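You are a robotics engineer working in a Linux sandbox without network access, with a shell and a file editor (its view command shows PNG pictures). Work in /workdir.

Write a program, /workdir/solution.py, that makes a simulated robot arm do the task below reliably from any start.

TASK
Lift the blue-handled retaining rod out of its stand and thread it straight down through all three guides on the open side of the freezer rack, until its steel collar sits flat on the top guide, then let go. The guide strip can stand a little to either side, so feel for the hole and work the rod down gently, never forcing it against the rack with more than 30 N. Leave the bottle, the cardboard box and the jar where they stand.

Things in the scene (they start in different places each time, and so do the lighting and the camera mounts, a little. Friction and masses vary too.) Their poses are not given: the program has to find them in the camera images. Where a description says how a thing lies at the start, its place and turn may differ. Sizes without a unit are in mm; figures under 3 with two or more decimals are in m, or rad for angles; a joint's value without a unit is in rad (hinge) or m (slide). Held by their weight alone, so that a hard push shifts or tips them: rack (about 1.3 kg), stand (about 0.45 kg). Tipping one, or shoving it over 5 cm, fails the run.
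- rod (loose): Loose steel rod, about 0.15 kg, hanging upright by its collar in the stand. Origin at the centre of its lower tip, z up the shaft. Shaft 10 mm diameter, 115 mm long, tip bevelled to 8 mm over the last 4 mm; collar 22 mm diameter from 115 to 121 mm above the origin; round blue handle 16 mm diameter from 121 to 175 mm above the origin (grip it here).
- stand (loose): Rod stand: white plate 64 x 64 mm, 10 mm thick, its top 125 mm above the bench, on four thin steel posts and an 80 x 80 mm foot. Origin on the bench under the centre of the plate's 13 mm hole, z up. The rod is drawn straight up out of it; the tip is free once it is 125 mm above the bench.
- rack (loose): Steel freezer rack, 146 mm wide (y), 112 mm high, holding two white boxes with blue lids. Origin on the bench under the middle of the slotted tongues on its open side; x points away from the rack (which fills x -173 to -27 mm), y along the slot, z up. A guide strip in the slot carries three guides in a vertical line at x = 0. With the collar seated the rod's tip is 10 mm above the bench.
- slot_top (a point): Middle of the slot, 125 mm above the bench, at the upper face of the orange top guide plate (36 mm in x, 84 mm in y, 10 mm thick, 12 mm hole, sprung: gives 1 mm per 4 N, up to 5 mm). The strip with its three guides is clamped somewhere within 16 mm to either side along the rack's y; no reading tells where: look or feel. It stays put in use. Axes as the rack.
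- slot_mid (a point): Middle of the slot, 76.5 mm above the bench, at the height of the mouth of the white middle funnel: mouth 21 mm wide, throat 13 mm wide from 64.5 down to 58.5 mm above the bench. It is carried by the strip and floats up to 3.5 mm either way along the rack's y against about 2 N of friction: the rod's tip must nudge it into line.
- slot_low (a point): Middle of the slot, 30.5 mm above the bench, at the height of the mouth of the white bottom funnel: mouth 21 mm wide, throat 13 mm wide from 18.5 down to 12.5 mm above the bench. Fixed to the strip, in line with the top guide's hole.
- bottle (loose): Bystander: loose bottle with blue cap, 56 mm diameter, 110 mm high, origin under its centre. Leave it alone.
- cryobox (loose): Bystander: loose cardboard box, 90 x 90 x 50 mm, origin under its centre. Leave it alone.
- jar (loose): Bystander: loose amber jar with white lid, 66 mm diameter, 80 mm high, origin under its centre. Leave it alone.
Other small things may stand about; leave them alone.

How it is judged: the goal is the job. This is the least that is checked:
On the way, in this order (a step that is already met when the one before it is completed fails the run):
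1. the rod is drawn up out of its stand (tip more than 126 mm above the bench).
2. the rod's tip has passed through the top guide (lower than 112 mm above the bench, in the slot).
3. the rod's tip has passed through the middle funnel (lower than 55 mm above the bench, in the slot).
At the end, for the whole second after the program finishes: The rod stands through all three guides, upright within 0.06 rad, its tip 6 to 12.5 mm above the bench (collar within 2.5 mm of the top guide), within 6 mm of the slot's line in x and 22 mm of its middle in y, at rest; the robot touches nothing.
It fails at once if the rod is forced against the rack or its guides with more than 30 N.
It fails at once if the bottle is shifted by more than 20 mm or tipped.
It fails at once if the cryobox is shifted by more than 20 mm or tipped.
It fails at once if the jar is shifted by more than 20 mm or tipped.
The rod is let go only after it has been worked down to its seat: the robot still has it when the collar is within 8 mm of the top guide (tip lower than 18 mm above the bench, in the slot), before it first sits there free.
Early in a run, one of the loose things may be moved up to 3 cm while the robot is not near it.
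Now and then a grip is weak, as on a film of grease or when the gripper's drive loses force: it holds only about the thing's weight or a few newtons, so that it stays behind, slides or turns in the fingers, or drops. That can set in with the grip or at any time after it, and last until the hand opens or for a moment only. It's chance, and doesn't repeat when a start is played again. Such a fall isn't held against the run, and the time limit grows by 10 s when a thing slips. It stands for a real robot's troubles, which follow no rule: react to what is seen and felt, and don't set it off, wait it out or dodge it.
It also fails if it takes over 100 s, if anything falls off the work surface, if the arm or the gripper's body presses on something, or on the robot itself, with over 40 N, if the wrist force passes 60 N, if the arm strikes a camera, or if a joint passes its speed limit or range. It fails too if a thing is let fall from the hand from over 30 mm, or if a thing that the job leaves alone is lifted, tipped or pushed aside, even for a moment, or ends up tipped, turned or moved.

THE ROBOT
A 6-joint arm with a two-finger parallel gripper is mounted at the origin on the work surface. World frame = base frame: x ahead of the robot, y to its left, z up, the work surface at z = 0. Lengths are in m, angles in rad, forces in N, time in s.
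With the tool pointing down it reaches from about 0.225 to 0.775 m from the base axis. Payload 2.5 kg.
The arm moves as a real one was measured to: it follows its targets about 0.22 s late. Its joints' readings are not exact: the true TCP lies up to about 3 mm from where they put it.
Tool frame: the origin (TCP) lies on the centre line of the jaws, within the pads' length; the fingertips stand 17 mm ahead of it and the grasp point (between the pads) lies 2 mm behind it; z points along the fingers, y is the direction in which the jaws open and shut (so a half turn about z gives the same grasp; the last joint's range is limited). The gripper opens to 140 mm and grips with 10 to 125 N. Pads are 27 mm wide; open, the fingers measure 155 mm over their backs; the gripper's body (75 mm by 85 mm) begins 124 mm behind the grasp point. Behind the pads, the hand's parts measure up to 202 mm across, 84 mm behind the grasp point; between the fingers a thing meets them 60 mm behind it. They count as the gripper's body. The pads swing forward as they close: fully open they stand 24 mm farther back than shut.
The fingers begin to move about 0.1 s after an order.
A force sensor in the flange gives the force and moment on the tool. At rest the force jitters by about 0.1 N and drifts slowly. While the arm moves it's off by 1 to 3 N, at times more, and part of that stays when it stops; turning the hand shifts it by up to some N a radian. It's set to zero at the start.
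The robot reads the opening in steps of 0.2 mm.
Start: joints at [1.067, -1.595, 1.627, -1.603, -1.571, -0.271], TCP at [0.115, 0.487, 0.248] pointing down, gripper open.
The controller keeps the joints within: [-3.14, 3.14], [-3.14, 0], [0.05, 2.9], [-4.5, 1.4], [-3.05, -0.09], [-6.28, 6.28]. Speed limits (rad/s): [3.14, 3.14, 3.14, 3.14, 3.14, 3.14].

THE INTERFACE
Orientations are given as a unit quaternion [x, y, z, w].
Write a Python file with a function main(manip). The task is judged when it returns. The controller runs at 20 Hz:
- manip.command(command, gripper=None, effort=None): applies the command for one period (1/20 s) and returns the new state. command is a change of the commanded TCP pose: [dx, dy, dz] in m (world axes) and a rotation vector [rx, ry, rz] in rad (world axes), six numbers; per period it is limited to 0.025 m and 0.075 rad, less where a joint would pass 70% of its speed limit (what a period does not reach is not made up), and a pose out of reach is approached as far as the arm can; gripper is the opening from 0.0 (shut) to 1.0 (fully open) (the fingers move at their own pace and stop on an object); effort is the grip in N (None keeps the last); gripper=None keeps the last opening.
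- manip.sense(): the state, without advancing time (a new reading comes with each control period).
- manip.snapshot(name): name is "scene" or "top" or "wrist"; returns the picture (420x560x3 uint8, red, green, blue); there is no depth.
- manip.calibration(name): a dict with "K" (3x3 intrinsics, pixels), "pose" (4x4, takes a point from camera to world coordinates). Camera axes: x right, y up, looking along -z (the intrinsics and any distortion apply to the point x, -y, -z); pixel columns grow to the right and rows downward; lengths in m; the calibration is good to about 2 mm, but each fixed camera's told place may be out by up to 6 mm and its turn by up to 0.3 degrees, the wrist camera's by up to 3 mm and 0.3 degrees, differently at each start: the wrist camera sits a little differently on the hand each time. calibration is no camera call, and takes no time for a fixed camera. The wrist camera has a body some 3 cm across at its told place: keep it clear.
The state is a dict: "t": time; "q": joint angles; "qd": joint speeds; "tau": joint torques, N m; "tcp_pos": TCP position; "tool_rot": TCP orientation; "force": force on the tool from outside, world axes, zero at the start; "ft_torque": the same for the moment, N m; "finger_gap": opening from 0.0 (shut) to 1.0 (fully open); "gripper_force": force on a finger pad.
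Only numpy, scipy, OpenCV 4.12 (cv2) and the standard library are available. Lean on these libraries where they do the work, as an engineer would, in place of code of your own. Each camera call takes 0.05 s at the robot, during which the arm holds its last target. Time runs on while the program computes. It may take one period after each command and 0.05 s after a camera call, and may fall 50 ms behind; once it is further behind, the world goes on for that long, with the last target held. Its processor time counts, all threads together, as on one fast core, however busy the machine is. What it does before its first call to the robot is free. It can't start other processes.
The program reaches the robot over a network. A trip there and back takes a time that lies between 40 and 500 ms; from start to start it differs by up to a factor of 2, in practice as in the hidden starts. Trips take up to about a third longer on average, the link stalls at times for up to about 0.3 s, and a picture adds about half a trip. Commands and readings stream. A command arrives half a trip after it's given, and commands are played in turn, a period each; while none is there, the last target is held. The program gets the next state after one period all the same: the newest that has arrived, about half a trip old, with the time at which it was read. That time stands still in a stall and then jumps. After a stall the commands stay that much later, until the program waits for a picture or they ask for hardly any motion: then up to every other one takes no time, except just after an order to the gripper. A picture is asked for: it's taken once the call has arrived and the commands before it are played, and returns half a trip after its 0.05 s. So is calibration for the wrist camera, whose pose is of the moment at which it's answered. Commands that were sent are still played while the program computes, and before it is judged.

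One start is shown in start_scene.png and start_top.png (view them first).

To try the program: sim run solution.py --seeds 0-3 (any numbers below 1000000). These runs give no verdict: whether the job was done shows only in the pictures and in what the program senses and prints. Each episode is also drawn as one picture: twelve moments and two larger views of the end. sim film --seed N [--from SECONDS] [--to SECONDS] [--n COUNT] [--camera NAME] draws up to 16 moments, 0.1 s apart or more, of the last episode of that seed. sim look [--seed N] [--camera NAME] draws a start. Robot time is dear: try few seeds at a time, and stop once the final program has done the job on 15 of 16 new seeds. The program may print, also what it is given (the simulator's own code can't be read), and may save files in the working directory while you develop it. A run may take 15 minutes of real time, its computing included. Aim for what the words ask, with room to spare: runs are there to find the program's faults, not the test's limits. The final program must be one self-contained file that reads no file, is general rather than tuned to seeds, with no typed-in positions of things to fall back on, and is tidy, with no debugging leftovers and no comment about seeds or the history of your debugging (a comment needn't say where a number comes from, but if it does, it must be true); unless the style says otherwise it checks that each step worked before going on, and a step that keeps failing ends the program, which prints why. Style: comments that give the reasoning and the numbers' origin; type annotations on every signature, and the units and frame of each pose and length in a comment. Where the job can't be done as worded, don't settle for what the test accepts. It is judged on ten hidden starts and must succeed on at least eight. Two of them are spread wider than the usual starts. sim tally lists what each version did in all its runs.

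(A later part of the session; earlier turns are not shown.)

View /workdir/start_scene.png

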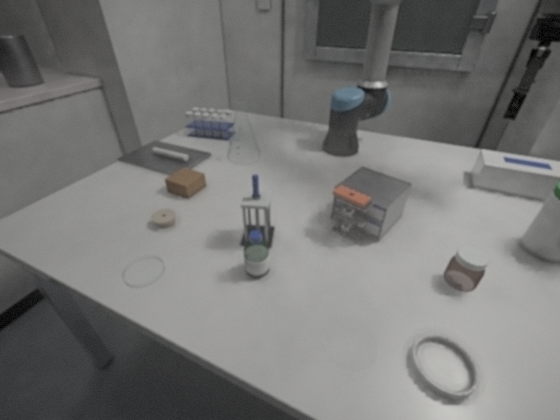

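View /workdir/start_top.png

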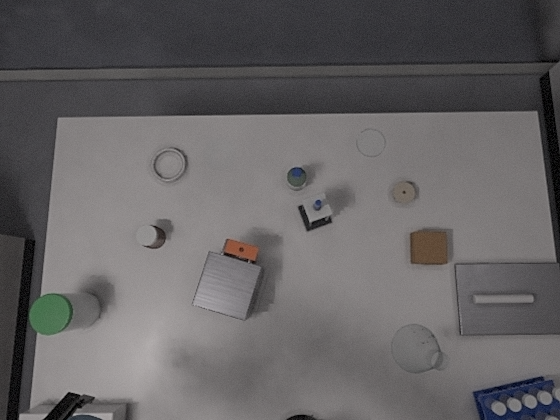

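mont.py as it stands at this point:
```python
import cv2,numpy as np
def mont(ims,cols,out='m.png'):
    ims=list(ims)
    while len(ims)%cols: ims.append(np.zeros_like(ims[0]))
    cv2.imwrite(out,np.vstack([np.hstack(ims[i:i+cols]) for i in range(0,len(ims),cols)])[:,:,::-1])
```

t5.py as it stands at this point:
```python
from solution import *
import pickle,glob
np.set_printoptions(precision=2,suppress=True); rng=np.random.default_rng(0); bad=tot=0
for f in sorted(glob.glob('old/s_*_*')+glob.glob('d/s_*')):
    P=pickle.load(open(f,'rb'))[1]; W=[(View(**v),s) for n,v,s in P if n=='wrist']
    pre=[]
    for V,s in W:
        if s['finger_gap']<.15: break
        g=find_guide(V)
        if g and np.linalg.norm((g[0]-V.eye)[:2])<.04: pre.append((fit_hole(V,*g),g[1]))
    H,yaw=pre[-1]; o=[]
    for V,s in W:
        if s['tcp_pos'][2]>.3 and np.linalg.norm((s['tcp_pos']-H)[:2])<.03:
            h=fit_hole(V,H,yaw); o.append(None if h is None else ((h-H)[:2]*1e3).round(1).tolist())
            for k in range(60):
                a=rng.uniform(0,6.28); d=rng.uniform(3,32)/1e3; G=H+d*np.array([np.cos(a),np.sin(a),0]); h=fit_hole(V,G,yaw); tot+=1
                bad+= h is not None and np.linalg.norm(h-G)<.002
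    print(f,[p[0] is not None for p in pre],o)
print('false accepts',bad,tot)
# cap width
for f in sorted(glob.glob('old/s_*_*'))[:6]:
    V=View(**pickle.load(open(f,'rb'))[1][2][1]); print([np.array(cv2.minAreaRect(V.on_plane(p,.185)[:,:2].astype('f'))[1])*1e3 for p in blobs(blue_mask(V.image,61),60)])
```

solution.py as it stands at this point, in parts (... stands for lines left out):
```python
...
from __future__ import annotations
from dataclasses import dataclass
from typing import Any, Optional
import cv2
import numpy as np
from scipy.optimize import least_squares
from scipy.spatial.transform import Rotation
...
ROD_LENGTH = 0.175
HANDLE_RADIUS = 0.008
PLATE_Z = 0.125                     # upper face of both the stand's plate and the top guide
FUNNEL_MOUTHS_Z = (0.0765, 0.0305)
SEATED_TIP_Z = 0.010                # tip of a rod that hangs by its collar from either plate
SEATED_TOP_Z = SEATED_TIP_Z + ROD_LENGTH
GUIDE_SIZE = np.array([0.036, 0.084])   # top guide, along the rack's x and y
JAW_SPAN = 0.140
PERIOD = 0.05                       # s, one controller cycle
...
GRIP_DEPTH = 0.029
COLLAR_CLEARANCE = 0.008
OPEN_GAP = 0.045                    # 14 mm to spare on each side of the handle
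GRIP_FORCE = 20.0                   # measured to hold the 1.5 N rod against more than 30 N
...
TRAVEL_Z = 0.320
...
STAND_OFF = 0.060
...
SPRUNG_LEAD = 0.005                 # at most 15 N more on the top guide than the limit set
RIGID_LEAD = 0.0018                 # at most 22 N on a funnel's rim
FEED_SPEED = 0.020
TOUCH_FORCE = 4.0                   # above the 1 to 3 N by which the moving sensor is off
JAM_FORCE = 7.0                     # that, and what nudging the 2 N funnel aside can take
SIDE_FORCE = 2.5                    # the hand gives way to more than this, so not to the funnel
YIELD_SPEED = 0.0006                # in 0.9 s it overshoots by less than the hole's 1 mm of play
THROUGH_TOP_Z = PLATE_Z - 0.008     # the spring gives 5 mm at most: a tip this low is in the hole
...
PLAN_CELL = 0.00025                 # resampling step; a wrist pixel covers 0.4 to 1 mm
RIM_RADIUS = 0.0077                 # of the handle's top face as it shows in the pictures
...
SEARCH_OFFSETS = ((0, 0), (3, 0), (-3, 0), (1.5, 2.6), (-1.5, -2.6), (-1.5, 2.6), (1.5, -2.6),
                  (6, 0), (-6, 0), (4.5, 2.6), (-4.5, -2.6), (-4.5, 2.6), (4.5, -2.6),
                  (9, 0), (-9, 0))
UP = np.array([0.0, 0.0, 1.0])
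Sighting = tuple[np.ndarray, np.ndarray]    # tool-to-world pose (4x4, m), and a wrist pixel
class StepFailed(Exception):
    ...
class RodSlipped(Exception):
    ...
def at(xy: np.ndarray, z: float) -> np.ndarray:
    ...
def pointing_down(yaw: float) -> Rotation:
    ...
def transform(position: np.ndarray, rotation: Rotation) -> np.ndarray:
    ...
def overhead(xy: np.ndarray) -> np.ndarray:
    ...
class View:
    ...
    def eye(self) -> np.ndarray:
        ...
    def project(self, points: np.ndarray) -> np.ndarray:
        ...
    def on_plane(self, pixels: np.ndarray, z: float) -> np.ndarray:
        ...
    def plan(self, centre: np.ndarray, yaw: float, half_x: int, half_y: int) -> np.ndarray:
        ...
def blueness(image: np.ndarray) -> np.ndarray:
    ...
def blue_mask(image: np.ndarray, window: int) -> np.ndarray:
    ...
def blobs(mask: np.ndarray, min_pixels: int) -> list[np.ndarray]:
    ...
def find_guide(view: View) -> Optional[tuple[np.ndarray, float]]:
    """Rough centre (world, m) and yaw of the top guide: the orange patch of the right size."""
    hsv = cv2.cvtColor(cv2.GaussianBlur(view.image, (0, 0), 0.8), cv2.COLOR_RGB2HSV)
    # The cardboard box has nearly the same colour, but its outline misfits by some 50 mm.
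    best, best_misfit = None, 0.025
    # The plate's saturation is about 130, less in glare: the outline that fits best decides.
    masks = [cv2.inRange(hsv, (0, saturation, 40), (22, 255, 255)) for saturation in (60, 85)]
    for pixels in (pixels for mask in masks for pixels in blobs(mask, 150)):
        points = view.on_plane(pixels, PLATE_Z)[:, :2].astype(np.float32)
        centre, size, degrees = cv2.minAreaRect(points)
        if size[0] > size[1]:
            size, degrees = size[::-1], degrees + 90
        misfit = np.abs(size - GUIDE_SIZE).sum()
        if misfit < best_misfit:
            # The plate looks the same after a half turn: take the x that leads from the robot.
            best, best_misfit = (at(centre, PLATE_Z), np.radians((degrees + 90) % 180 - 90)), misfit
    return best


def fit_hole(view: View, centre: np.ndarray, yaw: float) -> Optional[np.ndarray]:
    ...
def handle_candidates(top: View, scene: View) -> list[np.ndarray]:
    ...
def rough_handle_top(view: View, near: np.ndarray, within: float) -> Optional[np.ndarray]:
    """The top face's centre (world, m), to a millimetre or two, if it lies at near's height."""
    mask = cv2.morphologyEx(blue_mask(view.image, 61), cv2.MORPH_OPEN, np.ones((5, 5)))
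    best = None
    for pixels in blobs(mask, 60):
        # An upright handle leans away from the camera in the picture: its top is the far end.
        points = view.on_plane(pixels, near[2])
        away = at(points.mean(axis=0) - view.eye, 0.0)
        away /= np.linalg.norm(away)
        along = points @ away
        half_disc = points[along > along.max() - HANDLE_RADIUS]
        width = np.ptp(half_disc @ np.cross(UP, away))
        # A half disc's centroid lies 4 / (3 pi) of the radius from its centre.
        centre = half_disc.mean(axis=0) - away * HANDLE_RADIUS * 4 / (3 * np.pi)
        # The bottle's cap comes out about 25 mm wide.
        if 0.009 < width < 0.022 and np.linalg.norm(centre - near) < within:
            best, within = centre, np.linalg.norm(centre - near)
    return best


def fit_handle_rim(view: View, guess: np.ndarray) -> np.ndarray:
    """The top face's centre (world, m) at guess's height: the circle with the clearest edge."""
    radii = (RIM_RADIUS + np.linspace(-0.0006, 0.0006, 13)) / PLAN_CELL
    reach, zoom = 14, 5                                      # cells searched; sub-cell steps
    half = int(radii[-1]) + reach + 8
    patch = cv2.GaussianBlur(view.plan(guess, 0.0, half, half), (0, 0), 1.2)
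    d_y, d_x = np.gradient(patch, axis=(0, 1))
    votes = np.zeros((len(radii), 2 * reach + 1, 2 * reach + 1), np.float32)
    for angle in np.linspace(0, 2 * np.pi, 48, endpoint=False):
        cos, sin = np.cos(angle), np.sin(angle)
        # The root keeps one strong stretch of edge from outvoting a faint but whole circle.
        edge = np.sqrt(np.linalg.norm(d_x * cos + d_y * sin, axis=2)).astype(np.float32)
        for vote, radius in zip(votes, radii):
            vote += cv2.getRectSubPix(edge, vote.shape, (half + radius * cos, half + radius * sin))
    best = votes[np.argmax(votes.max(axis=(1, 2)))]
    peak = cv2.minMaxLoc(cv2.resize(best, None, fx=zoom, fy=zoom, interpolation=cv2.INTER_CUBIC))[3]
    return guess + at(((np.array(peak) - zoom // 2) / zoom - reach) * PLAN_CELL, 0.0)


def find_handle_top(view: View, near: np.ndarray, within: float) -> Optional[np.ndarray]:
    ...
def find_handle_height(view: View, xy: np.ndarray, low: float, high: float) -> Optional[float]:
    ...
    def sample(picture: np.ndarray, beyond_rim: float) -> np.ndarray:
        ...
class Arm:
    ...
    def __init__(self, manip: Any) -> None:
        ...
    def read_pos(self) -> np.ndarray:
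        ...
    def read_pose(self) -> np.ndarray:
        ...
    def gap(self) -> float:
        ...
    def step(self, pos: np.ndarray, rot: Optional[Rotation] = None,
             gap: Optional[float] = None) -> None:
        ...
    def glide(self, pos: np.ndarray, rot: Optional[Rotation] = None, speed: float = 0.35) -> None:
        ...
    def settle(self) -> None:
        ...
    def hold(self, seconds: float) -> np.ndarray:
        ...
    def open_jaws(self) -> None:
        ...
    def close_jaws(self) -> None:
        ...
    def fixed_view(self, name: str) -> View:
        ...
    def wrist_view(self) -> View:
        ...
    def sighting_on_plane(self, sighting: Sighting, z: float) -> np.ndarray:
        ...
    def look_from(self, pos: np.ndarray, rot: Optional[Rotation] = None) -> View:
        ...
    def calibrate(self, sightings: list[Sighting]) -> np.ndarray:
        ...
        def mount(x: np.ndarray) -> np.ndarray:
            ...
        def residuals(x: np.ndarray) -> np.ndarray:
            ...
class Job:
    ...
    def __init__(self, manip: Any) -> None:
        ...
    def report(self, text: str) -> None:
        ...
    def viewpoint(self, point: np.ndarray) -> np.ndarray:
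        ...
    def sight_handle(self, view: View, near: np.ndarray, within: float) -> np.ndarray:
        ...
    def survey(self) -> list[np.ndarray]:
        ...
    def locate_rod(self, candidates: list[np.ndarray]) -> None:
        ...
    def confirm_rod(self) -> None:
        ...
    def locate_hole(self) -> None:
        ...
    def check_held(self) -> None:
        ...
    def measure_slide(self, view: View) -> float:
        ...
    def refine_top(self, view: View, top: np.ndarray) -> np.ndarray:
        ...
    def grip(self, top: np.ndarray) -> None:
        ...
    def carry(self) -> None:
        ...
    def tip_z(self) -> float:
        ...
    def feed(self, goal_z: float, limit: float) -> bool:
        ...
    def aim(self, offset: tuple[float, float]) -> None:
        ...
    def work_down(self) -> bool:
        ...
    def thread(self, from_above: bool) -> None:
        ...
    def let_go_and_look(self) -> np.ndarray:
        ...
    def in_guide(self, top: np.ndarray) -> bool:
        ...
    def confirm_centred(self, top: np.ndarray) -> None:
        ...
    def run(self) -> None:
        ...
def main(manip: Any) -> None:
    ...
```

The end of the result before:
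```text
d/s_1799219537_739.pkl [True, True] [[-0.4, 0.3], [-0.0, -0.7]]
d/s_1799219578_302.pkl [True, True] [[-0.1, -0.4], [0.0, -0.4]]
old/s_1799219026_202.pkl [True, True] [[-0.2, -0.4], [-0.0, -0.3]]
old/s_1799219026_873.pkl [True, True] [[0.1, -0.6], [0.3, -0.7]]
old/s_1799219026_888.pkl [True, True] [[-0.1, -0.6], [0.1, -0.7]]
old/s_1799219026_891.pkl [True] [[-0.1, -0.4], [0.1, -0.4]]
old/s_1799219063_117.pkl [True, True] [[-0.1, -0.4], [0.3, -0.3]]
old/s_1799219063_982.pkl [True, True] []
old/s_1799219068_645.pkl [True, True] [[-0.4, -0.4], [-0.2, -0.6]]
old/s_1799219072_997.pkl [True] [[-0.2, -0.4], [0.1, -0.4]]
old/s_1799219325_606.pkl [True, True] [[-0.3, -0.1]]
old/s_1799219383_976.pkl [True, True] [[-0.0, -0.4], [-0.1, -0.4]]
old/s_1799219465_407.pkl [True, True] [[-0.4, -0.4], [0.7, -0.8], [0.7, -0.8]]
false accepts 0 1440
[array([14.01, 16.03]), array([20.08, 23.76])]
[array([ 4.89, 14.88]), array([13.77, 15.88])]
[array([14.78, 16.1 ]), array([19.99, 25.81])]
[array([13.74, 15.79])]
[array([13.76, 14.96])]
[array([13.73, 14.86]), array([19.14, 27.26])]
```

```bash
cd /workdir; python3 - <<'E'
s=open('solution.py').read()
s=s.replace("# The bottle's cap comes out about 25 mm wide.","# The handle's top comes out about 15 mm wide, the bottle's cap about 20 mm.").replace("0.009 < width < 0.022","0.009 < width < 0.018")
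open('solution.py','w').write(s)
import pickle,glob,numpy as np
ns={}; import types,sys
m=types.ModuleType('x'); sys.modules['x']=m; exec(s.replace("        # The handle's top comes","        WW.append((width,np.linalg.norm(centre-near)))\n        # The"),m.__dict__); 
H=[];O=[]
for f in glob.glob('old/s_*')+glob.glob('d/s_*'):
    W=[p for p in pickle.load(open(f,'rb'))[1] if p[0]=='wrist']; C=[p for p in W if p[2]['tcp_pos'][2]<.16][0]
    for n,v,st in (W[0],W[1],C):
        m.WW=[]; m.rough_handle_top(m.View(**v),m.at(C[2]['tcp_pos'],.185),.02)
        H+=[w for w,d in m.WW if d<.006]; O+=[(round(w*1e3,1),round(d*1e3)) for w,d in m.WW if .006<d<.13]
print(len(H),min(H),max(H)); print(np.array(O).tolist())
E
cat > inj_e.py <<'E'
# extra link delay: readings arrive 8 periods (0.4 s) later than they do anyway
_cm=_M.command
def _cmd(s,c,g=None,e=None):
    _cm(s,c,g,e); return s.log[max(0,len(s.log)-9)][2]
_M.command=_cmd
E
mv d/s_* old; i=17; for k in d e; do i=$((i+1)); cat solution.py dbg_tail.py inj_$k.py > dbg_$k.py; sim run dbg_$k.py --seeds $i-$i; done
```

```text
54 0.012922696012368673 0.015484863163757396
[[8.3, 22.0], [10.8, 129.0], [19.3, 106.0], [19.5, 125.0], [18.2, 120.0], [8.8, 21.0], [20.1, 105.0], [19.5, 125.0], [18.2, 120.0], [8.8, 21.0], [19.2, 98.0], [19.6, 113.0], [17.7, 113.0]]
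seed 18: ran (50.03 s)
  peaks (forces smoothed over 0.04 s; joint_speed as a share of its limit): {'wrist_N': 9.84, 'joint_speed': 0.42}
  printed:
    d/s_1799219694_446.pkl
      9.0 s  rod at [0.6719 0.1241]
     12.3 s  hole at [ 0.5967 -0.0747]
     14.2 s  the stand is not where it was
     21.9 s  rod at [0.672 0.124]
     26.4 s  rod gripped
     29.8 s  the rack is not where it was
     32.6 s  hole at [ 0.5965 -0.075 ]
     45.8 s  collar seated, tip 8.6 mm above the bench
     48.6 s  done: the rod stands in the guides at [ 0.595  -0.0753]
seed 18 drawn, picture: /workdir/pics/film_28_18.png
1 run
seed 19: ran (62.83 s)
  peaks (forces smoothed over 0.04 s; joint_speed as a share of its limit): {'wrist_N': 11.33, 'joint_speed': 0.41}
  printed:
    d/s_1799219735_564.pkl
      8.7 s  rod at [0.4894 0.0858]
     12.8 s  hole at [ 0.6049 -0.0959]
     15.1 s  the stand is not where it was
     23.7 s  rod at [0.4896 0.0858]
     29.5 s  rod gripped
     57.0 s  collar seated, tip 6.3 mm above the bench
     60.5 s  done: the rod stands in the guides at [ 0.6047 -0.0964]
seed 19 drawn, picture: /workdir/pics/film_29_19.png
1 run
```

```bash
cd /workdir; sed -i 's/0.009 < width < 0.018/0.011 < width < 0.018/' solution.py; python3 - <<'E'
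from solution import *
from mont import *
import pickle,glob
np.set_printoptions(precision=2,suppress=True); ims=[]
P=pickle.load(open('d/s_1799219735_564.pkl','rb'))[1]
for n,v,s in P[2:10]:
    V=View(**v); near=np.array([.4895,.0858,.185]); g=rough_handle_top(V,near,.02)
    print(s['t'],s['tcp_pos']*1e3,None if g is None else (g*1e3,fit_handle_rim(V,g)*1e3))
    if g is not None:
        t=fit_handle_rim(V,g); im=cv2.resize(np.clip(V.plan(t,0,60,60),0,255).astype(np.uint8),None,fx=2,fy=2)
        for a in np.linspace(0,6.28,16): cv2.circle(im,(int(121+61*np.cos(a)),int(121+61*np.sin(a))),1,(0,255,0),-1)
        ims.append(im)
mont(ims,len(ims))
E
```

View /workdir/m.png

```text
4.5 [492.11  89.21 319.99] (array([487.2,  86.1, 185. ]), array([487.35,  85.15, 185.  ]))
8.7333 [429.91 102.47 320.  ] (array([490.85,  86.86, 185.  ]), array([490.4 ,  87.71, 185.  ]))
11.075 [528.97 -84.44 319.99] None
12.7833 [547.41 -78.54 319.99] None
15.1333 [432.   103.05 320.  ] (array([490.  ,  84.66, 185.  ]), array([489.05,  83.86, 185.  ]))
19.4667 [489.36  85.85 320.  ] (array([489.15,  87.06, 185.  ]), array([489.45,  85.71, 185.  ]))
23.6583 [432.01 103.02 320.  ] (array([490.07,  84.95, 185.  ]), array([489.67,  86.05, 185.  ]))
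26.6583 [489.62  85.84 156.11] (array([490.22,  84.79, 185.  ]), array([489.42,  85.09, 185.  ]))
```

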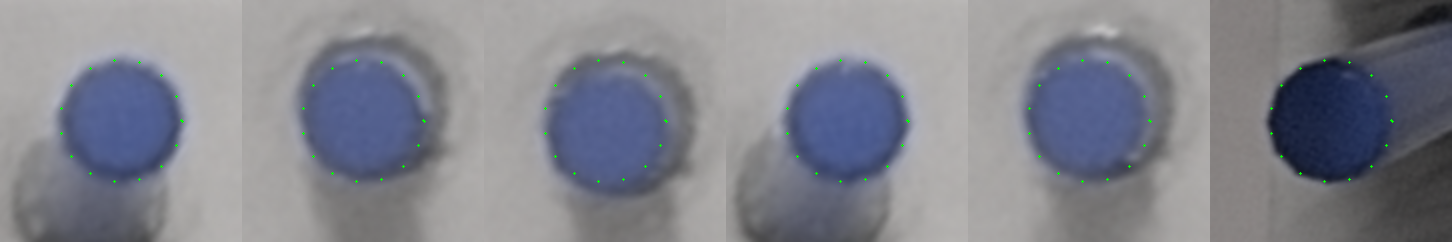

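```bash
cd /workdir; cp solution.py prev.py; python3 - <<'E'
s=open('solution.py').read()
a='''        # The root keeps one strong stretch of edge from outvoting a faint but whole circle.
        edge = np.sqrt(np.linalg.norm(d_x * cos + d_y * sin, axis=2)).astype(np.float32)
'''
b='''        outward = d_x * cos + d_y * sin
        # An edge counts only where blue falls off, which rules out the collar's grey outline.
        # The root keeps one strong stretch of edge from outvoting a faint but whole circle.
        less_blue = np.maximum(outward[..., 0] - outward[..., 2], 0.0)
        edge = ((np.linalg.norm(outward, axis=2) * less_blue) ** 0.3).astype(np.float32)
'''
assert a in s; open('solution.py','w').write(s.replace(a,b))
E
python3 - <<'E'
import solution as N, prev as O
from mont import *
import pickle,glob
np.set_printoptions(precision=2,suppress=True); ims=[]; D=[]
for f in sorted(glob.glob('old/s_*')+glob.glob('d/s_*')):
    W=[p for p in pickle.load(open(f,'rb'))[1] if p[0]=='wrist']; k=[i for i,p in enumerate(W) if p[2]['tcp_pos'][2]<.16][0]; near=N.at(W[k][2]['tcp_pos'],.185)
    for n,v,s in W[:k+1]:
        if np.linalg.norm((s['tcp_pos']-near)[:2])>.1: continue
        V=N.View(**v); g=N.rough_handle_top(V,near,.02); t=N.fit_handle_rim(V,g); o=O.fit_handle_rim(V,g); d=np.linalg.norm(t-o)*1e3; D.append(d)
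        im=cv2.resize(np.clip(V.plan(t,0,50,50),0,255).astype(np.uint8),None,fx=2,fy=2)
        for a in np.linspace(0,6.28,16):
            cv2.circle(im,(int(101+61*np.cos(a)),int(101+61*np.sin(a))),1,(0,255,0),-1)
            cv2.circle(im,(int(101+(o-t)[0]*8000+61*np.cos(a)),int(101+(o-t)[1]*8000+61*np.sin(a))),1,(255,0,0),-1)
        cv2.putText(im,'%.2f'%d,(3,14),0,.5,(255,0,0)); ims.append(im)
print(len(D),np.sort(D)); mont([cv2.resize(ims[i],None,fx=1.5,fy=1.5) for i in np.argsort(D)[::-1][:12]],6)
E
```

View /workdir/m.png

```text
73 [0.   0.   0.   0.   0.   0.   0.   0.   0.   0.   0.   0.   0.   0.
 0.   0.   0.   0.05 0.05 0.05 0.05 0.05 0.05 0.05 0.05 0.05 0.05 0.05
 0.05 0.05 0.05 0.05 0.05 0.05 0.05 0.05 0.05 0.05 0.05 0.05 0.05 0.05
 0.05 0.05 0.05 0.05 0.05 0.05 0.07 0.07 0.07 0.07 0.07 0.07 0.07 0.07
 0.07 0.07 0.07 0.07 0.1  0.1  0.1  0.11 0.11 0.11 0.14 0.15 0.16 0.21
 0.45 0.6  1.68]
```

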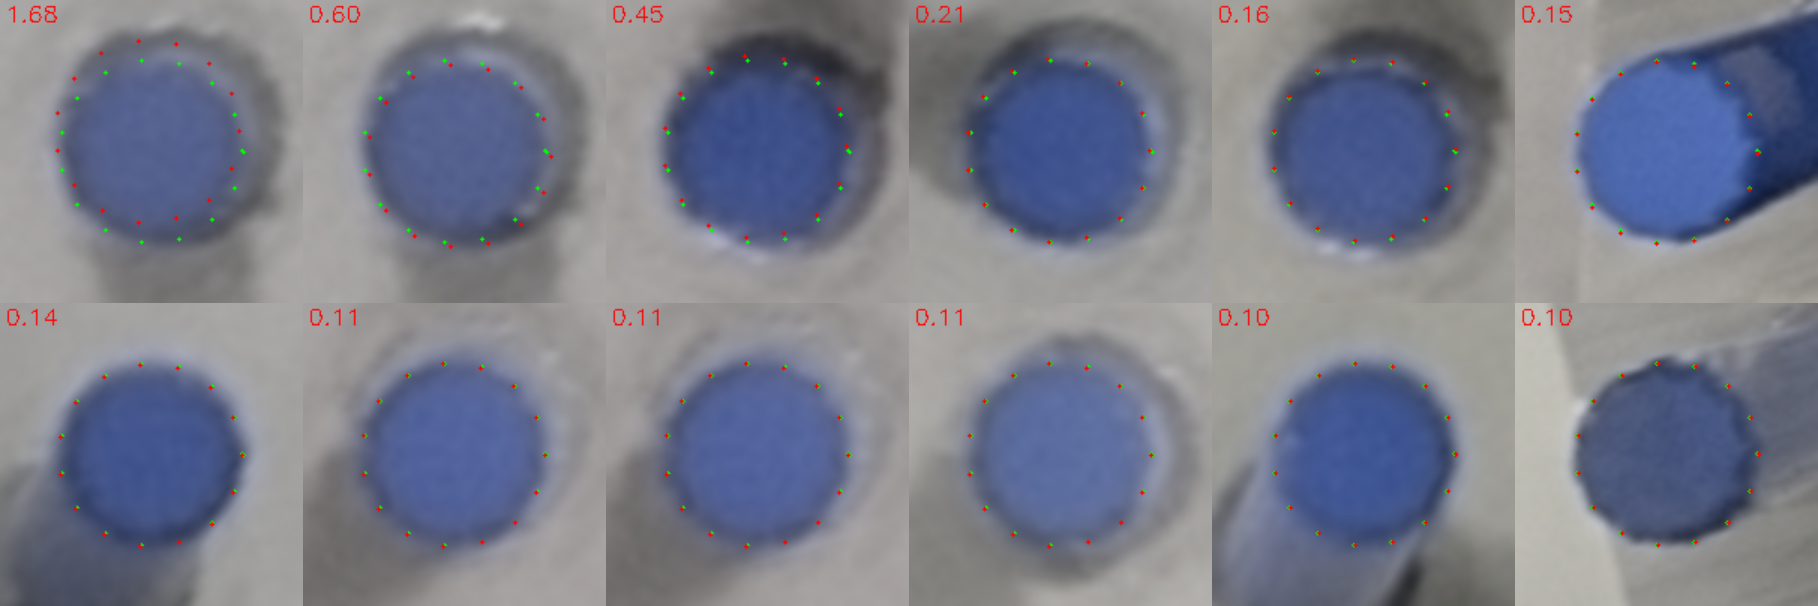

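```bash
cd /workdir; awk 'length>100' solution.py; sim run solution.py --seeds 100-107 | grep -v printed
```

```text
seed 100: ran (41.55 s)
  peaks (forces smoothed over 0.04 s; joint_speed as a share of its limit): {'wrist_N': 9.18, 'joint_speed': 0.41}
      9.3 s  rod at [ 0.5384 -0.1754]
     13.3 s  hole at [0.5205 0.2476]
     20.7 s  rod gripped
     37.1 s  collar seated, tip 8.7 mm above the bench
     40.2 s  done: the rod stands in the guides at [0.519  0.2476]
seed 101: ran (39.69 s)
  peaks (forces smoothed over 0.04 s; joint_speed as a share of its limit): {'wrist_N': 9.23, 'joint_speed': 0.41}
      8.3 s  rod at [0.6508 0.2304]
     12.1 s  hole at [ 0.5144 -0.0905]
     19.1 s  rod gripped
     35.6 s  collar seated, tip 8.6 mm above the bench
     38.3 s  done: the rod stands in the guides at [ 0.5139 -0.091 ]
seed 102: ran (44.85 s)
  peaks (forces smoothed over 0.04 s; joint_speed as a share of its limit): {'wrist_N': 8.76, 'joint_speed': 0.4}
      9.0 s  rod at [ 0.6184 -0.0166]
     12.0 s  hole at [0.4848 0.0353]
     18.0 s  the rod has slid -15 mm (up is positive) in the fingers
     18.1 s  the grip does not hold
     25.0 s  rod gripped
     40.8 s  collar seated, tip 9.0 mm above the bench
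     43.5 s  done: the rod stands in the guides at [0.4851 0.0342]
seed 103: ran (42.38 s)
  peaks (forces smoothed over 0.04 s; joint_speed as a share of its limit): {'wrist_N': 7.95, 'joint_speed': 0.5}
      9.2 s  rod at [0.5312 0.051 ]
     12.8 s  hole at [ 0.6453 -0.2361]
     20.1 s  rod gripped
     37.9 s  collar seated, tip 9.2 mm above the bench
     40.9 s  done: the rod stands in the guides at [ 0.6455 -0.2363]
seed 104: ran (42.36 s)
  peaks (forces smoothed over 0.04 s; joint_speed as a share of its limit): {'wrist_N': 9.44, 'joint_speed': 0.4}
      9.7 s  rod at [ 0.6422 -0.1373]
     13.3 s  hole at [0.6508 0.1234]
     20.4 s  rod gripped
     37.9 s  collar seated, tip 9.0 mm above the bench
     40.9 s  done: the rod stands in the guides at [0.6507 0.1231]
seed 105: ran (41.48 s)
  peaks (forces smoothed over 0.04 s; joint_speed as a share of its limit): {'wrist_N': 8.76, 'joint_speed': 0.4}
      9.4 s  rod at [ 0.6235 -0.125 ]
     13.0 s  hole at [0.6488 0.218 ]
     20.0 s  rod gripped
     37.2 s  collar seated, tip 9.0 mm above the bench
     40.1 s  done: the rod stands in the guides at [0.6486 0.2176]
seed 106: ran (40.35 s)
  peaks (forces smoothed over 0.04 s; joint_speed as a share of its limit): {'wrist_N': 8.19, 'joint_speed': 0.41}
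      8.5 s  rod at [0.5785 0.1918]
     12.2 s  hole at [ 0.6719 -0.138 ]
     19.3 s  rod gripped
     36.0 s  collar seated, tip 9.1 mm above the bench
     39.0 s  done: the rod stands in the guides at [ 0.6703 -0.1378]
seed 107: ran (41.02 s)
  peaks (forces smoothed over 0.04 s; joint_speed as a share of its limit): {'wrist_N': 8.9, 'joint_speed': 0.48}
      9.5 s  rod at [ 0.501  -0.1745]
     12.9 s  hole at [0.4845 0.0796]
     19.6 s  rod gripped
     36.5 s  collar seated, tip 9.1 mm above the bench
     39.6 s  done: the rod stands in the guides at [0.4847 0.0795]
seed 100 drawn, picture: /workdir/pics/film_37_100.png
seed 101 drawn, picture: /workdir/pics/film_37_101.png
seed 102 drawn, picture: /workdir/pics/film_37_102.png
seed 103 drawn, picture: /workdir/pics/film_37_103.png
seed 104 drawn, picture: /workdir/pics/film_37_104.png
seed 105 drawn, picture: /workdir/pics/film_37_105.png
seed 106 drawn, picture: /workdir/pics/film_37_106.png
seed 107 drawn, picture: /workdir/pics/film_37_107.png
8 run
```

```bash
cd /workdir; sim run solution.py --seeds 108-115 | grep -v -e printed -e drawn; python3 -c "
import cv2,glob,numpy as np
from mont import mont
fs=[sorted(glob.glob(f'pics/film_*_{s}.png'))[-1] for s in range(100,116)]
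mont([cv2.resize(cv2.imread(f)[790:990,170:430,::-1],None,fx=1.7,fy=1.7) for f in fs],4)
mont([np.hstack([cv2.imread(f)[0:225,0:300,::-1],cv2.imread(f)[450:675,900:1200,::-1]]) for f in fs],3,'m2.png')"
```

View /workdir/m.png

View /workdir/m2.png

```text
seed 108: ran (43.39 s)
  peaks (forces smoothed over 0.04 s; joint_speed as a share of its limit): {'wrist_N': 8.96, 'joint_speed': 0.44}
      9.5 s  rod at [ 0.5332 -0.2477]
     14.0 s  hole at [0.5717 0.2429]
     21.7 s  rod gripped
     39.1 s  collar seated, tip 8.9 mm above the bench
     42.0 s  done: the rod stands in the guides at [0.5715 0.2424]
seed 109: ran (38.86 s)
  peaks (forces smoothed over 0.04 s; joint_speed as a share of its limit): {'wrist_N': 7.6, 'joint_speed': 0.43}
      8.5 s  rod at [0.5199 0.1597]
     10.8 s  hole at [ 0.5289 -0.1721]
     18.0 s  rod gripped
     34.6 s  collar seated, tip 9.1 mm above the bench
     37.5 s  done: the rod stands in the guides at [ 0.5291 -0.172 ]
seed 110: ran (39.51 s)
  peaks (forces smoothed over 0.04 s; joint_speed as a share of its limit): {'wrist_N': 10.76, 'joint_speed': 0.43}
      8.8 s  rod at [0.5665 0.0246]
     12.0 s  hole at [ 0.5388 -0.1342]
     18.5 s  rod gripped
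     35.0 s  collar seated, tip 8.4 mm above the bench
     38.1 s  done: the rod stands in the guides at [ 0.5386 -0.134 ]
seed 111: ran (41.13 s)
  peaks (forces smoothed over 0.04 s; joint_speed as a share of its limit): {'wrist_N': 11.77, 'joint_speed': 0.45}
      9.4 s  rod at [ 0.5409 -0.0963]
     12.6 s  hole at [0.4275 0.0529]
     19.4 s  rod gripped
     36.7 s  collar seated, tip 8.2 mm above the bench
     39.7 s  done: the rod stands in the guides at [0.4277 0.0522]
seed 112: ran (39.08 s)
  peaks (forces smoothed over 0.04 s; joint_speed as a share of its limit): {'wrist_N': 7.95, 'joint_speed': 0.4}
      9.3 s  rod at [ 0.5646 -0.1552]
     11.3 s  hole at [0.6053 0.1026]
     18.2 s  rod gripped
     34.9 s  collar seated, tip 9.0 mm above the bench
     37.7 s  done: the rod stands in the guides at [0.6054 0.1023]
seed 113: ran (45.59 s)
  peaks (forces smoothed over 0.04 s; joint_speed as a share of its limit): {'wrist_N': 8.83, 'joint_speed': 0.47}
      8.8 s  rod at [ 0.5054 -0.0143]
     10.8 s  hole at [0.5328 0.2031]
     17.4 s  the rod has slid -3 mm (up is positive) in the fingers
     18.1 s  the grip does not hold
     25.2 s  rod gripped
     41.5 s  collar seated, tip 8.7 mm above the bench
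     44.2 s  done: the rod stands in the guides at [0.5325 0.2027]
seed 114: ran (40.63 s)
  peaks (forces smoothed over 0.04 s; joint_speed as a share of its limit): {'wrist_N': 8.22, 'joint_speed': 0.4}
      8.8 s  rod at [0.6669 0.0668]
     12.4 s  hole at [ 0.5995 -0.2684]
     19.4 s  rod gripped
     36.6 s  collar seated, tip 9.1 mm above the bench
     39.2 s  done: the rod stands in the guides at [ 0.6    -0.2685]
seed 115: ran (2.78 s)
  peaks (forces smoothed over 0.04 s; joint_speed as a share of its limit): {'wrist_N': 0.02, 'joint_speed': 0.0}
      0.0 s  stopped: the fixed cameras do not find the guide and the handle
8 run
Traceback (most recent call last):
  File "<string>", line 4, in <module>
    fs=[sorted(glob.glob(f'pics/film_*_{s}.png'))[-1] for s in range(100,116)]
        ~~~~~~~~~~~~~~~~~~~~~~~~~~~~~~~~~~~~~~~~~^^^^
IndexError: list index out of range
```

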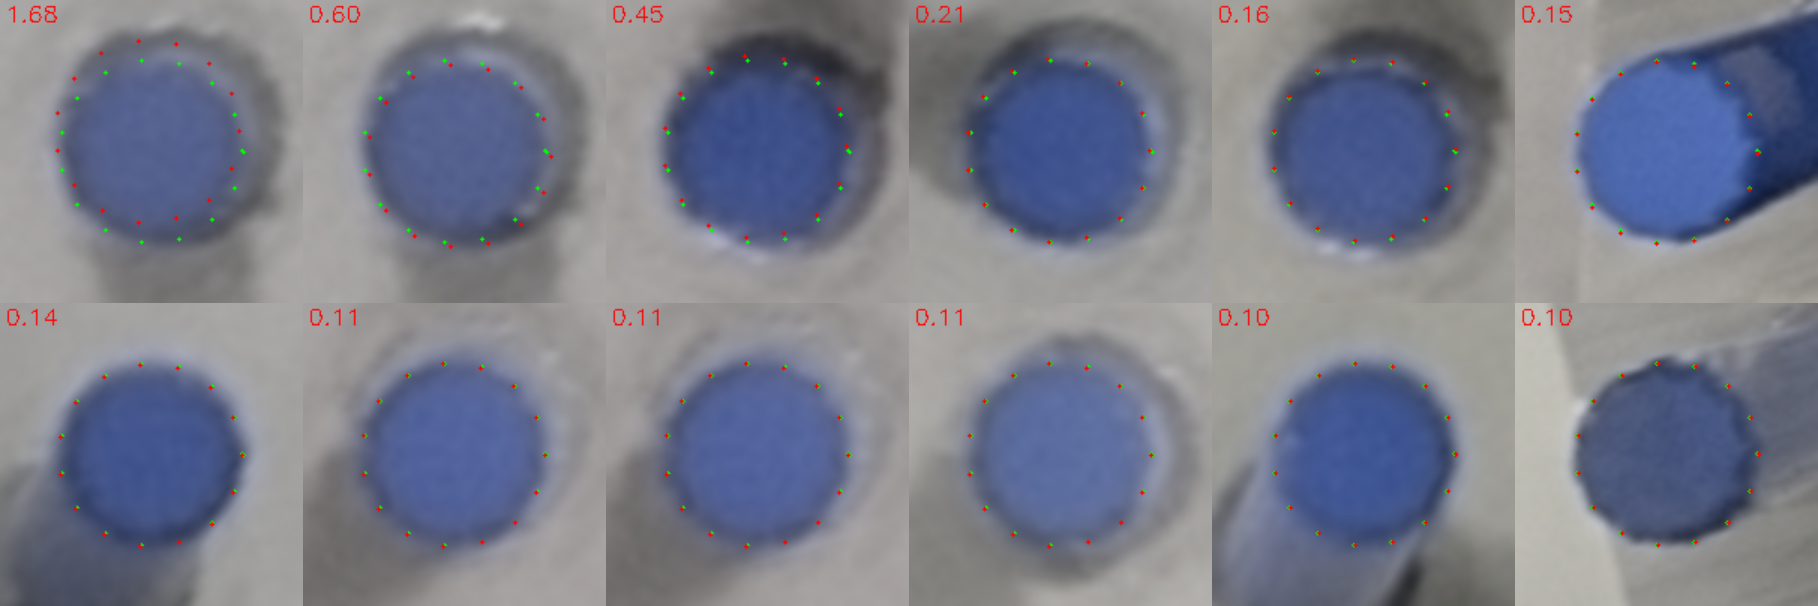

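```text
The path /workdir/m2.png does not exist. Please provide a valid path.
```

```bash
cd /workdir; ls pics | tail -30 | tr '\n' ' '; cat > grab.py <<'E'
import pickle,time,numpy as np
def main(m):
    n='d/f_%d.pkl'%np.random.default_rng().integers(1e6); print(n)
    pickle.dump([dict(image=m.snapshot(k),K=m.calibration(k)['K'],pose=m.calibration(k)['pose']) for k in('top','scene')],open(n,'wb'))
E
sim run grab.py --seeds 115-115; python3 - <<'E'
from solution import *
from mont import *
import pickle,glob
t,s=[View(**v) for v in pickle.load(open(glob.glob('d/f_*')[0],'rb'))]
print(find_guide(t),handle_candidates(t,s))
mont([cv2.resize(x,None,fx=1.7,fy=1.7) for x in (t.image,s.image)],2)
hsv = cv2.cvtColor(cv2.GaussianBlur(t.image, (0, 0), 0.8), cv2.COLOR_RGB2HSV)
for sat in(40,60,85):
  for p in blobs(cv2.inRange(hsv,(0,sat,40),(22,255,255)),50): i=p.astype(int); print(sat,p.mean(0),len(p),np.median(hsv[i[:,1],i[:,0]],0),cv2.minAreaRect(t.on_plane(p,.125)[:,:2].astype('f'))[1])
b=blueness(t.image)
for p in blobs(blue_mask(t.image,11),3): i=p.astype(int); print(p.mean(0),len(p),b[i[:,1],i[:,0]].max(),t.on_plane(p.mean(0),.175))
E
```

View /workdir/m.png

```text
film_37_100.png film_37_101.png film_37_102.png film_37_103.png film_37_104.png film_37_105.png film_37_106.png film_37_107.png film_3_1.png film_3_2.png film_45_108.png film_45_109.png film_45_110.png film_45_111.png film_45_112.png film_45_113.png film_45_114.png film_4_3.png film_8_0.png film_8_1.png film_8_2.png film_8_3.png look_1.png look_2.png look_3.png look_4.png look_5.png look_6.png look_7.png look_8.png seed 115: ran (1.76 s)
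  peaks (forces smoothed over 0.04 s; joint_speed as a share of its limit): {'wrist_N': 0.01, 'joint_speed': 0.0}
  printed:
    d/f_521497.pkl
1 run
None [array([0.61129092, 0.05403567]), array([ 0.75028468, -0.02141664])]
40 [406.71389794 228.5184582 ] 1842 [ 15. 100. 109.] (0.11514310538768768, 0.20412829518318176)
40 [155.73684211 246.80701754] 114 [11.  46.  73.5] (0.02951778657734394, 0.05544663220643997)
60 [406.58373494 228.61506024] 1660 [ 15. 101. 110.] (0.10936382412910461, 0.1990635097026825)
85 [406.24895688 228.90333797] 1438 [ 15. 101. 110.] (0.10047104209661484, 0.19108261168003082)
[293.08955224 153.8358209 ] 67 0.36280358 [ 0.75028468 -0.02141664  0.175     ]
[265.03333333 204.73333333] 30 0.32339182 [0.61129092 0.05403567 0.175     ]
[493.91916747 392.37899322] 2066 0.47469106 [ 0.14039862 -0.50304835  0.175     ]
[ 73.57775591 409.9734252 ] 1016 0.20035179 [0.11423477 0.51238694 0.175     ]
```

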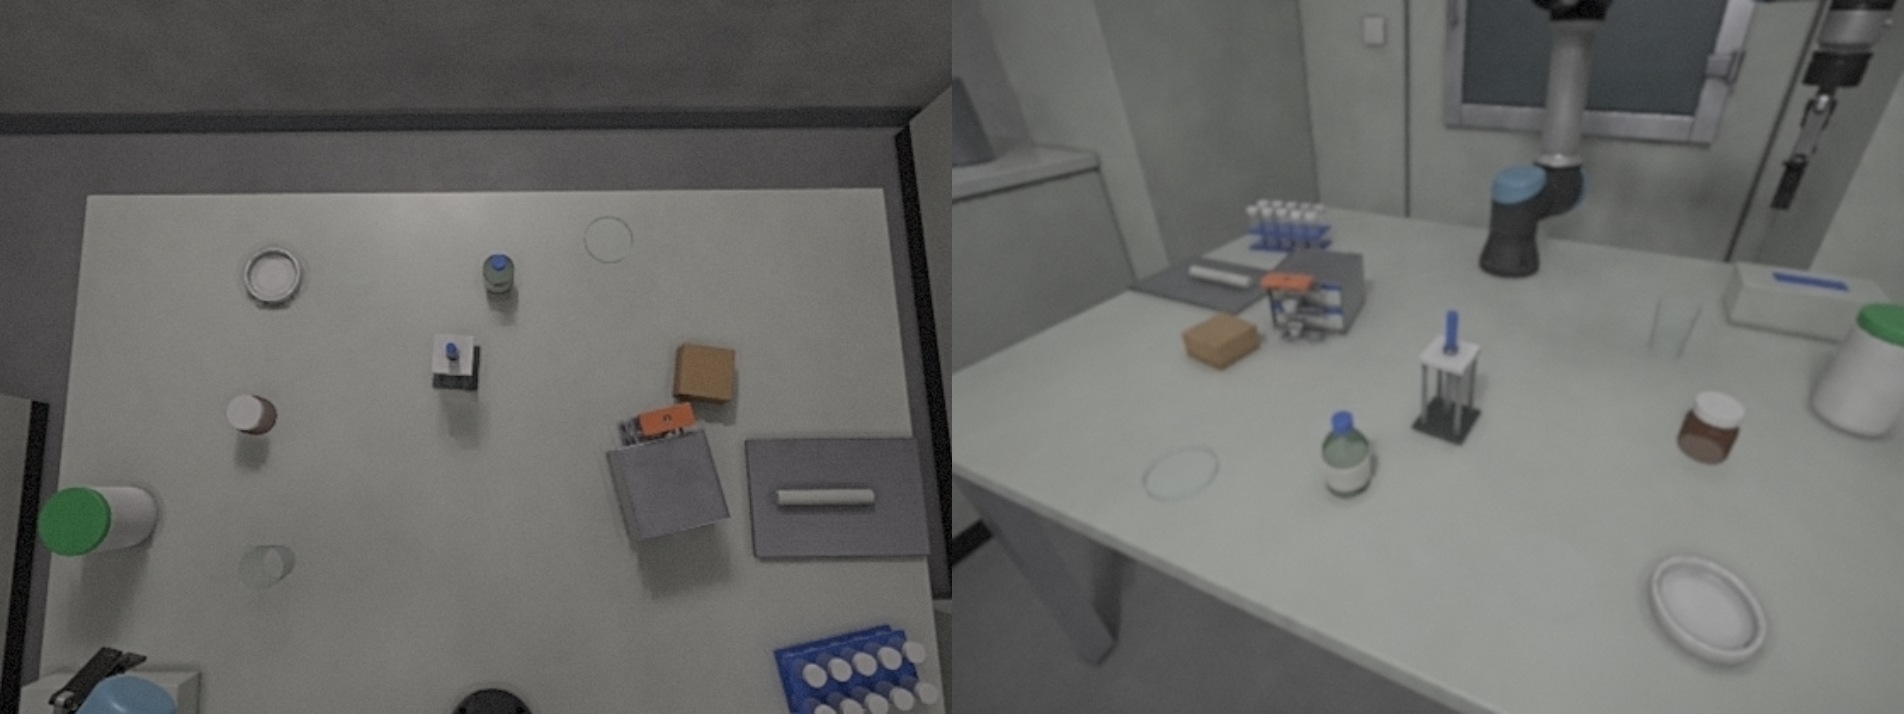

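```bash
cd /workdir; python3 - <<'E'
s=open('solution.py').read()
i=s.index("    # The plate's saturation is about 130"); j=s.index("    for pixels in (pixels for mask")
s=s[:i]+'''    # The plate has a hue of about 9 and a saturation of about 130, the box 15 and 100. The loose
    # limits keep a plate in glare whole; the tight ones part it from a box that it overlaps.
    masks = [cv2.inRange(hsv, (0, saturation, 40), (hue, 255, 255))
             for hue in (11, 13, 22) for saturation in (60, 85, 115)]
'''+s[j:]
open('solution.py','w').write(s)
E
mkdir -p looks; for s in $(seq 200 279); do p=$(sim look --seed $s --camera top | awk '{print $2}'); mv $p looks/$s.png; done
cat > t6.py <<'E'
from solution import *
import prev,pickle,glob,time
np.set_printoptions(precision=3,suppress=True)
t,s=[View(**v) for v in pickle.load(open(glob.glob('d/f_*')[0],'rb'))]
t0=time.time(); print('115',find_guide(t),time.time()-t0)
G=[]
for f in sorted(glob.glob('looks/*.png')):
    V=View(cv2.imread(f)[:,:,::-1].copy(),t.K,t.pose); g=find_guide(V); o=prev.find_guide(V)
    c=[(len(p),V.on_plane(p.mean(0),.175)[:2]) for p in blobs(blue_mask(V.image,11),6) if len(p)<120]
    c=[(n,x) for n,x in c if .225<np.hypot(*x)<.8]
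    h=[(n,x) for n,x in c if n<52]
    if g is None or o is None or len(h)!=1 or np.linalg.norm(g[0]-o[0])>.003 or abs(g[1]-o[1])>.06: print(f,g,o is not None,c)
    if g and h: G.append([*g[0][:2],g[1],*h[0][1],np.hypot(*h[0][1]),np.hypot(*g[0][:2]),h[0][0]])
print(len(G),np.min(G,0),np.max(G,0))
E
python3 t6.py; python3 t5.py | head -17
```

```text
115 (array([ 0.503, -0.287,  0.125]), np.float64(0.34870356062207425)) 0.009397745132446289
looks/205.png (array([0.683, 0.151, 0.125]), np.float64(-0.21160758968275306)) True [(59, array([0.776, 0.055])), (29, array([ 0.47 , -0.125])), (10, array([ 0.113, -0.647]))]
looks/207.png (array([0.62 , 0.19 , 0.125]), np.float64(0.03534000618491858)) True [(57, array([ 0.759, -0.107])), (35, array([ 0.645, -0.256])), (10, array([ 0.092, -0.6  ])), (14, array([ 0.084, -0.562]))]
looks/210.png (array([ 0.452, -0.142,  0.125]), np.float64(0.09917215754242933)) True [(68, array([ 0.795, -0.022])), (26, array([0.576, 0.058])), (17, array([ 0.129, -0.638])), (6, array([ 0.119, -0.6  ]))]
looks/215.png (array([0.565, 0.121, 0.125]), np.float64(0.23988471788683496)) True [(66, array([ 0.779, -0.009])), (35, array([ 0.606, -0.124])), (9, array([ 0.099, -0.584]))]
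looks/218.png (array([0.608, 0.114, 0.125]), np.float64(0.01630745289677449)) True [(61, array([0.784, 0.018])), (27, array([ 0.605, -0.088])), (14, array([ 0.091, -0.597])), (15, array([ 0.084, -0.56 ]))]
looks/227.png (array([ 0.519, -0.13 ,  0.125]), np.float64(-0.12145212993251862)) True [(62, array([ 0.769, -0.05 ])), (35, array([0.553, 0.104])), (16, array([ 0.093, -0.556])), (10, array([ 0.082, -0.483]))]
looks/229.png (array([0.634, 0.126, 0.125]), np.float64(-0.12231512728375879)) True [(61, array([0.73 , 0.052])), (31, array([ 0.609, -0.152])), (10, array([ 0.108, -0.609]))]
looks/230.png (array([ 0.599, -0.19 ,  0.125]), np.float64(0.4552928881164833)) True [(65, array([0.708, 0.002])), (30, array([0.461, 0.038]))]
looks/231.png (array([ 0.569, -0.209,  0.125]), np.float64(-0.07715177677959553)) True [(61, array([ 0.765, -0.005])), (28, array([0.573, 0.186])), (7, array([ 0.094, -0.638]))]
looks/235.png (array([ 0.696, -0.111,  0.125]), np.float64(-0.29742569212362996)) True [(63, array([0.751, 0.008])), (29, array([0.538, 0.164])), (18, array([ 0.083, -0.595]))]
looks/236.png (array([ 0.465, -0.198,  0.125]), np.float64(0.13023174813104763)) True [(62, array([ 0.77 , -0.073])), (33, array([0.671, 0.014])), (16, array([ 0.097, -0.615])), (8, array([ 0.089, -0.575])), (8, array([ 0.082, -0.538]))]
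looks/238.png (array([0.537, 0.064, 0.125]), np.float64(0.057387214134545735)) True [(62, array([0.792, 0.037])), (30, array([ 0.626, -0.047]))]
looks/241.png (array([ 0.579, -0.158,  0.125]), np.float64(-0.07294677857641492)) True [(59, array([0.791, 0.046])), (25, array([0.544, 0.061])), (13, array([ 0.118, -0.545]))]
looks/242.png (array([ 0.576, -0.04 ,  0.125]), np.float64(-0.3041556333563147)) True [(63, array([ 0.776, -0.02 ])), (29, array([0.499, 0.189])), (14, array([ 0.111, -0.597])), (8, array([ 0.102, -0.56 ])), (7, array([ 0.096, -0.524]))]
looks/248.png (array([0.526, 0.157, 0.125]), np.float64(0.1900050755397095)) True [(68, array([0.758, 0.027])), (48, array([ 0.585, -0.294])), (7, array([ 0.121, -0.634])), (6, array([ 0.11 , -0.598]))]
looks/254.png (array([ 0.648, -0.228,  0.125]), np.float64(-0.2622449346495197)) True [(58, array([ 0.77 , -0.064])), (31, array([0.631, 0.083])), (14, array([ 0.104, -0.602])), (6, array([ 0.095, -0.564])), (6, array([ 0.089, -0.528])), (7, array([ 0.082, -0.492]))]
looks/255.png (array([ 0.564, -0.218,  0.125]), np.float64(0.0384340168051022)) True [(67, array([ 0.759, -0.018])), (36, array([ 0.604, -0.01 ])), (9, array([ 0.082, -0.51 ]))]
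looks/257.png (array([ 0.59 , -0.072,  0.125]), np.float64(0.272479213047342)) True [(63, array([0.777, 0.027])), (34, array([0.558, 0.195])), (6, array([ 0.092, -0.599])), (7, array([ 0.083, -0.561]))]
looks/258.png (array([ 0.683, -0.066,  0.125]), np.float64(-0.3201689546748521)) True [(62, array([ 0.749, -0.104])), (30, array([0.486, 0.236])), (11, array([ 0.085, -0.568]))]
looks/264.png (array([0.688, 0.088, 0.125]), np.float64(-0.3571289700732443)) True [(68, array([ 0.749, -0.026])), (39, array([ 0.592, -0.237])), (11, array([ 0.107, -0.525]))]
looks/266.png (array([0.483, 0.059, 0.125]), np.float64(-0.18468609369730554)) True [(59, array([ 0.737, -0.029])), (32, array([ 0.564, -0.061])), (15, array([ 0.091, -0.624]))]
looks/271.png (array([ 0.65 , -0.225,  0.125]), np.float64(-0.20317482324907166)) True [(70, array([0.707, 0.016])), (34, array([0.602, 0.047])), (19, array([ 0.082, -0.508]))]
looks/279.png (array([ 0.522, -0.151,  0.125]), np.float64(-0.12111404163213306)) True [(65, array([0.757, 0.009])), (29, array([0.509, 0.046]))]
80 [ 0.436 -0.272 -0.357  0.461 -0.294  0.462  0.457 25.   ] [ 0.71   0.268  0.455  0.715  0.236  0.722  0.728 48.   ]
d/s_1799219694_446.pkl [True, True] [[-0.1, -0.4], [0.3, -0.5], [0.3, -0.5]]
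d/s_1799219735_564.pkl [True, True] [[-0.1, -0.5], [0.2, -0.7], [0.2, -0.7]]
old/s_1799219026_202.pkl [True, True] [[-0.2, -0.4], [-0.0, -0.3]]
old/s_1799219026_873.pkl [True, True] [[0.1, -0.6], [0.3, -0.7]]
old/s_1799219026_888.pkl [True, True] [[-0.1, -0.6], [0.1, -0.7]]
old/s_1799219026_891.pkl [True] [[-0.1, -0.4], [0.1, -0.4]]
old/s_1799219063_117.pkl [True, True] [[-0.1, -0.4], [0.3, -0.3]]
old/s_1799219063_982.pkl [True, True] []
old/s_1799219068_645.pkl [True, True] [[-0.4, -0.4], [-0.2, -0.6]]
old/s_1799219072_997.pkl [True] [[-0.2, -0.4], [0.1, -0.4]]
old/s_1799219325_606.pkl [True, True] [[-0.3, -0.1]]
old/s_1799219383_976.pkl [True, True] [[-0.0, -0.4], [-0.1, -0.4]]
old/s_1799219465_407.pkl [True, True] [[-0.4, -0.4], [0.7, -0.8], [0.7, -0.8]]
old/s_1799219537_739.pkl [True, True] [[-0.3, 0.2], [0.0, -0.7]]
old/s_1799219578_302.pkl [True, True] [[-0.1, -0.4], [0.0, -0.4]]
false accepts 0 1800
[array([14.01, 16.03]), array([20.08, 23.76])]
```

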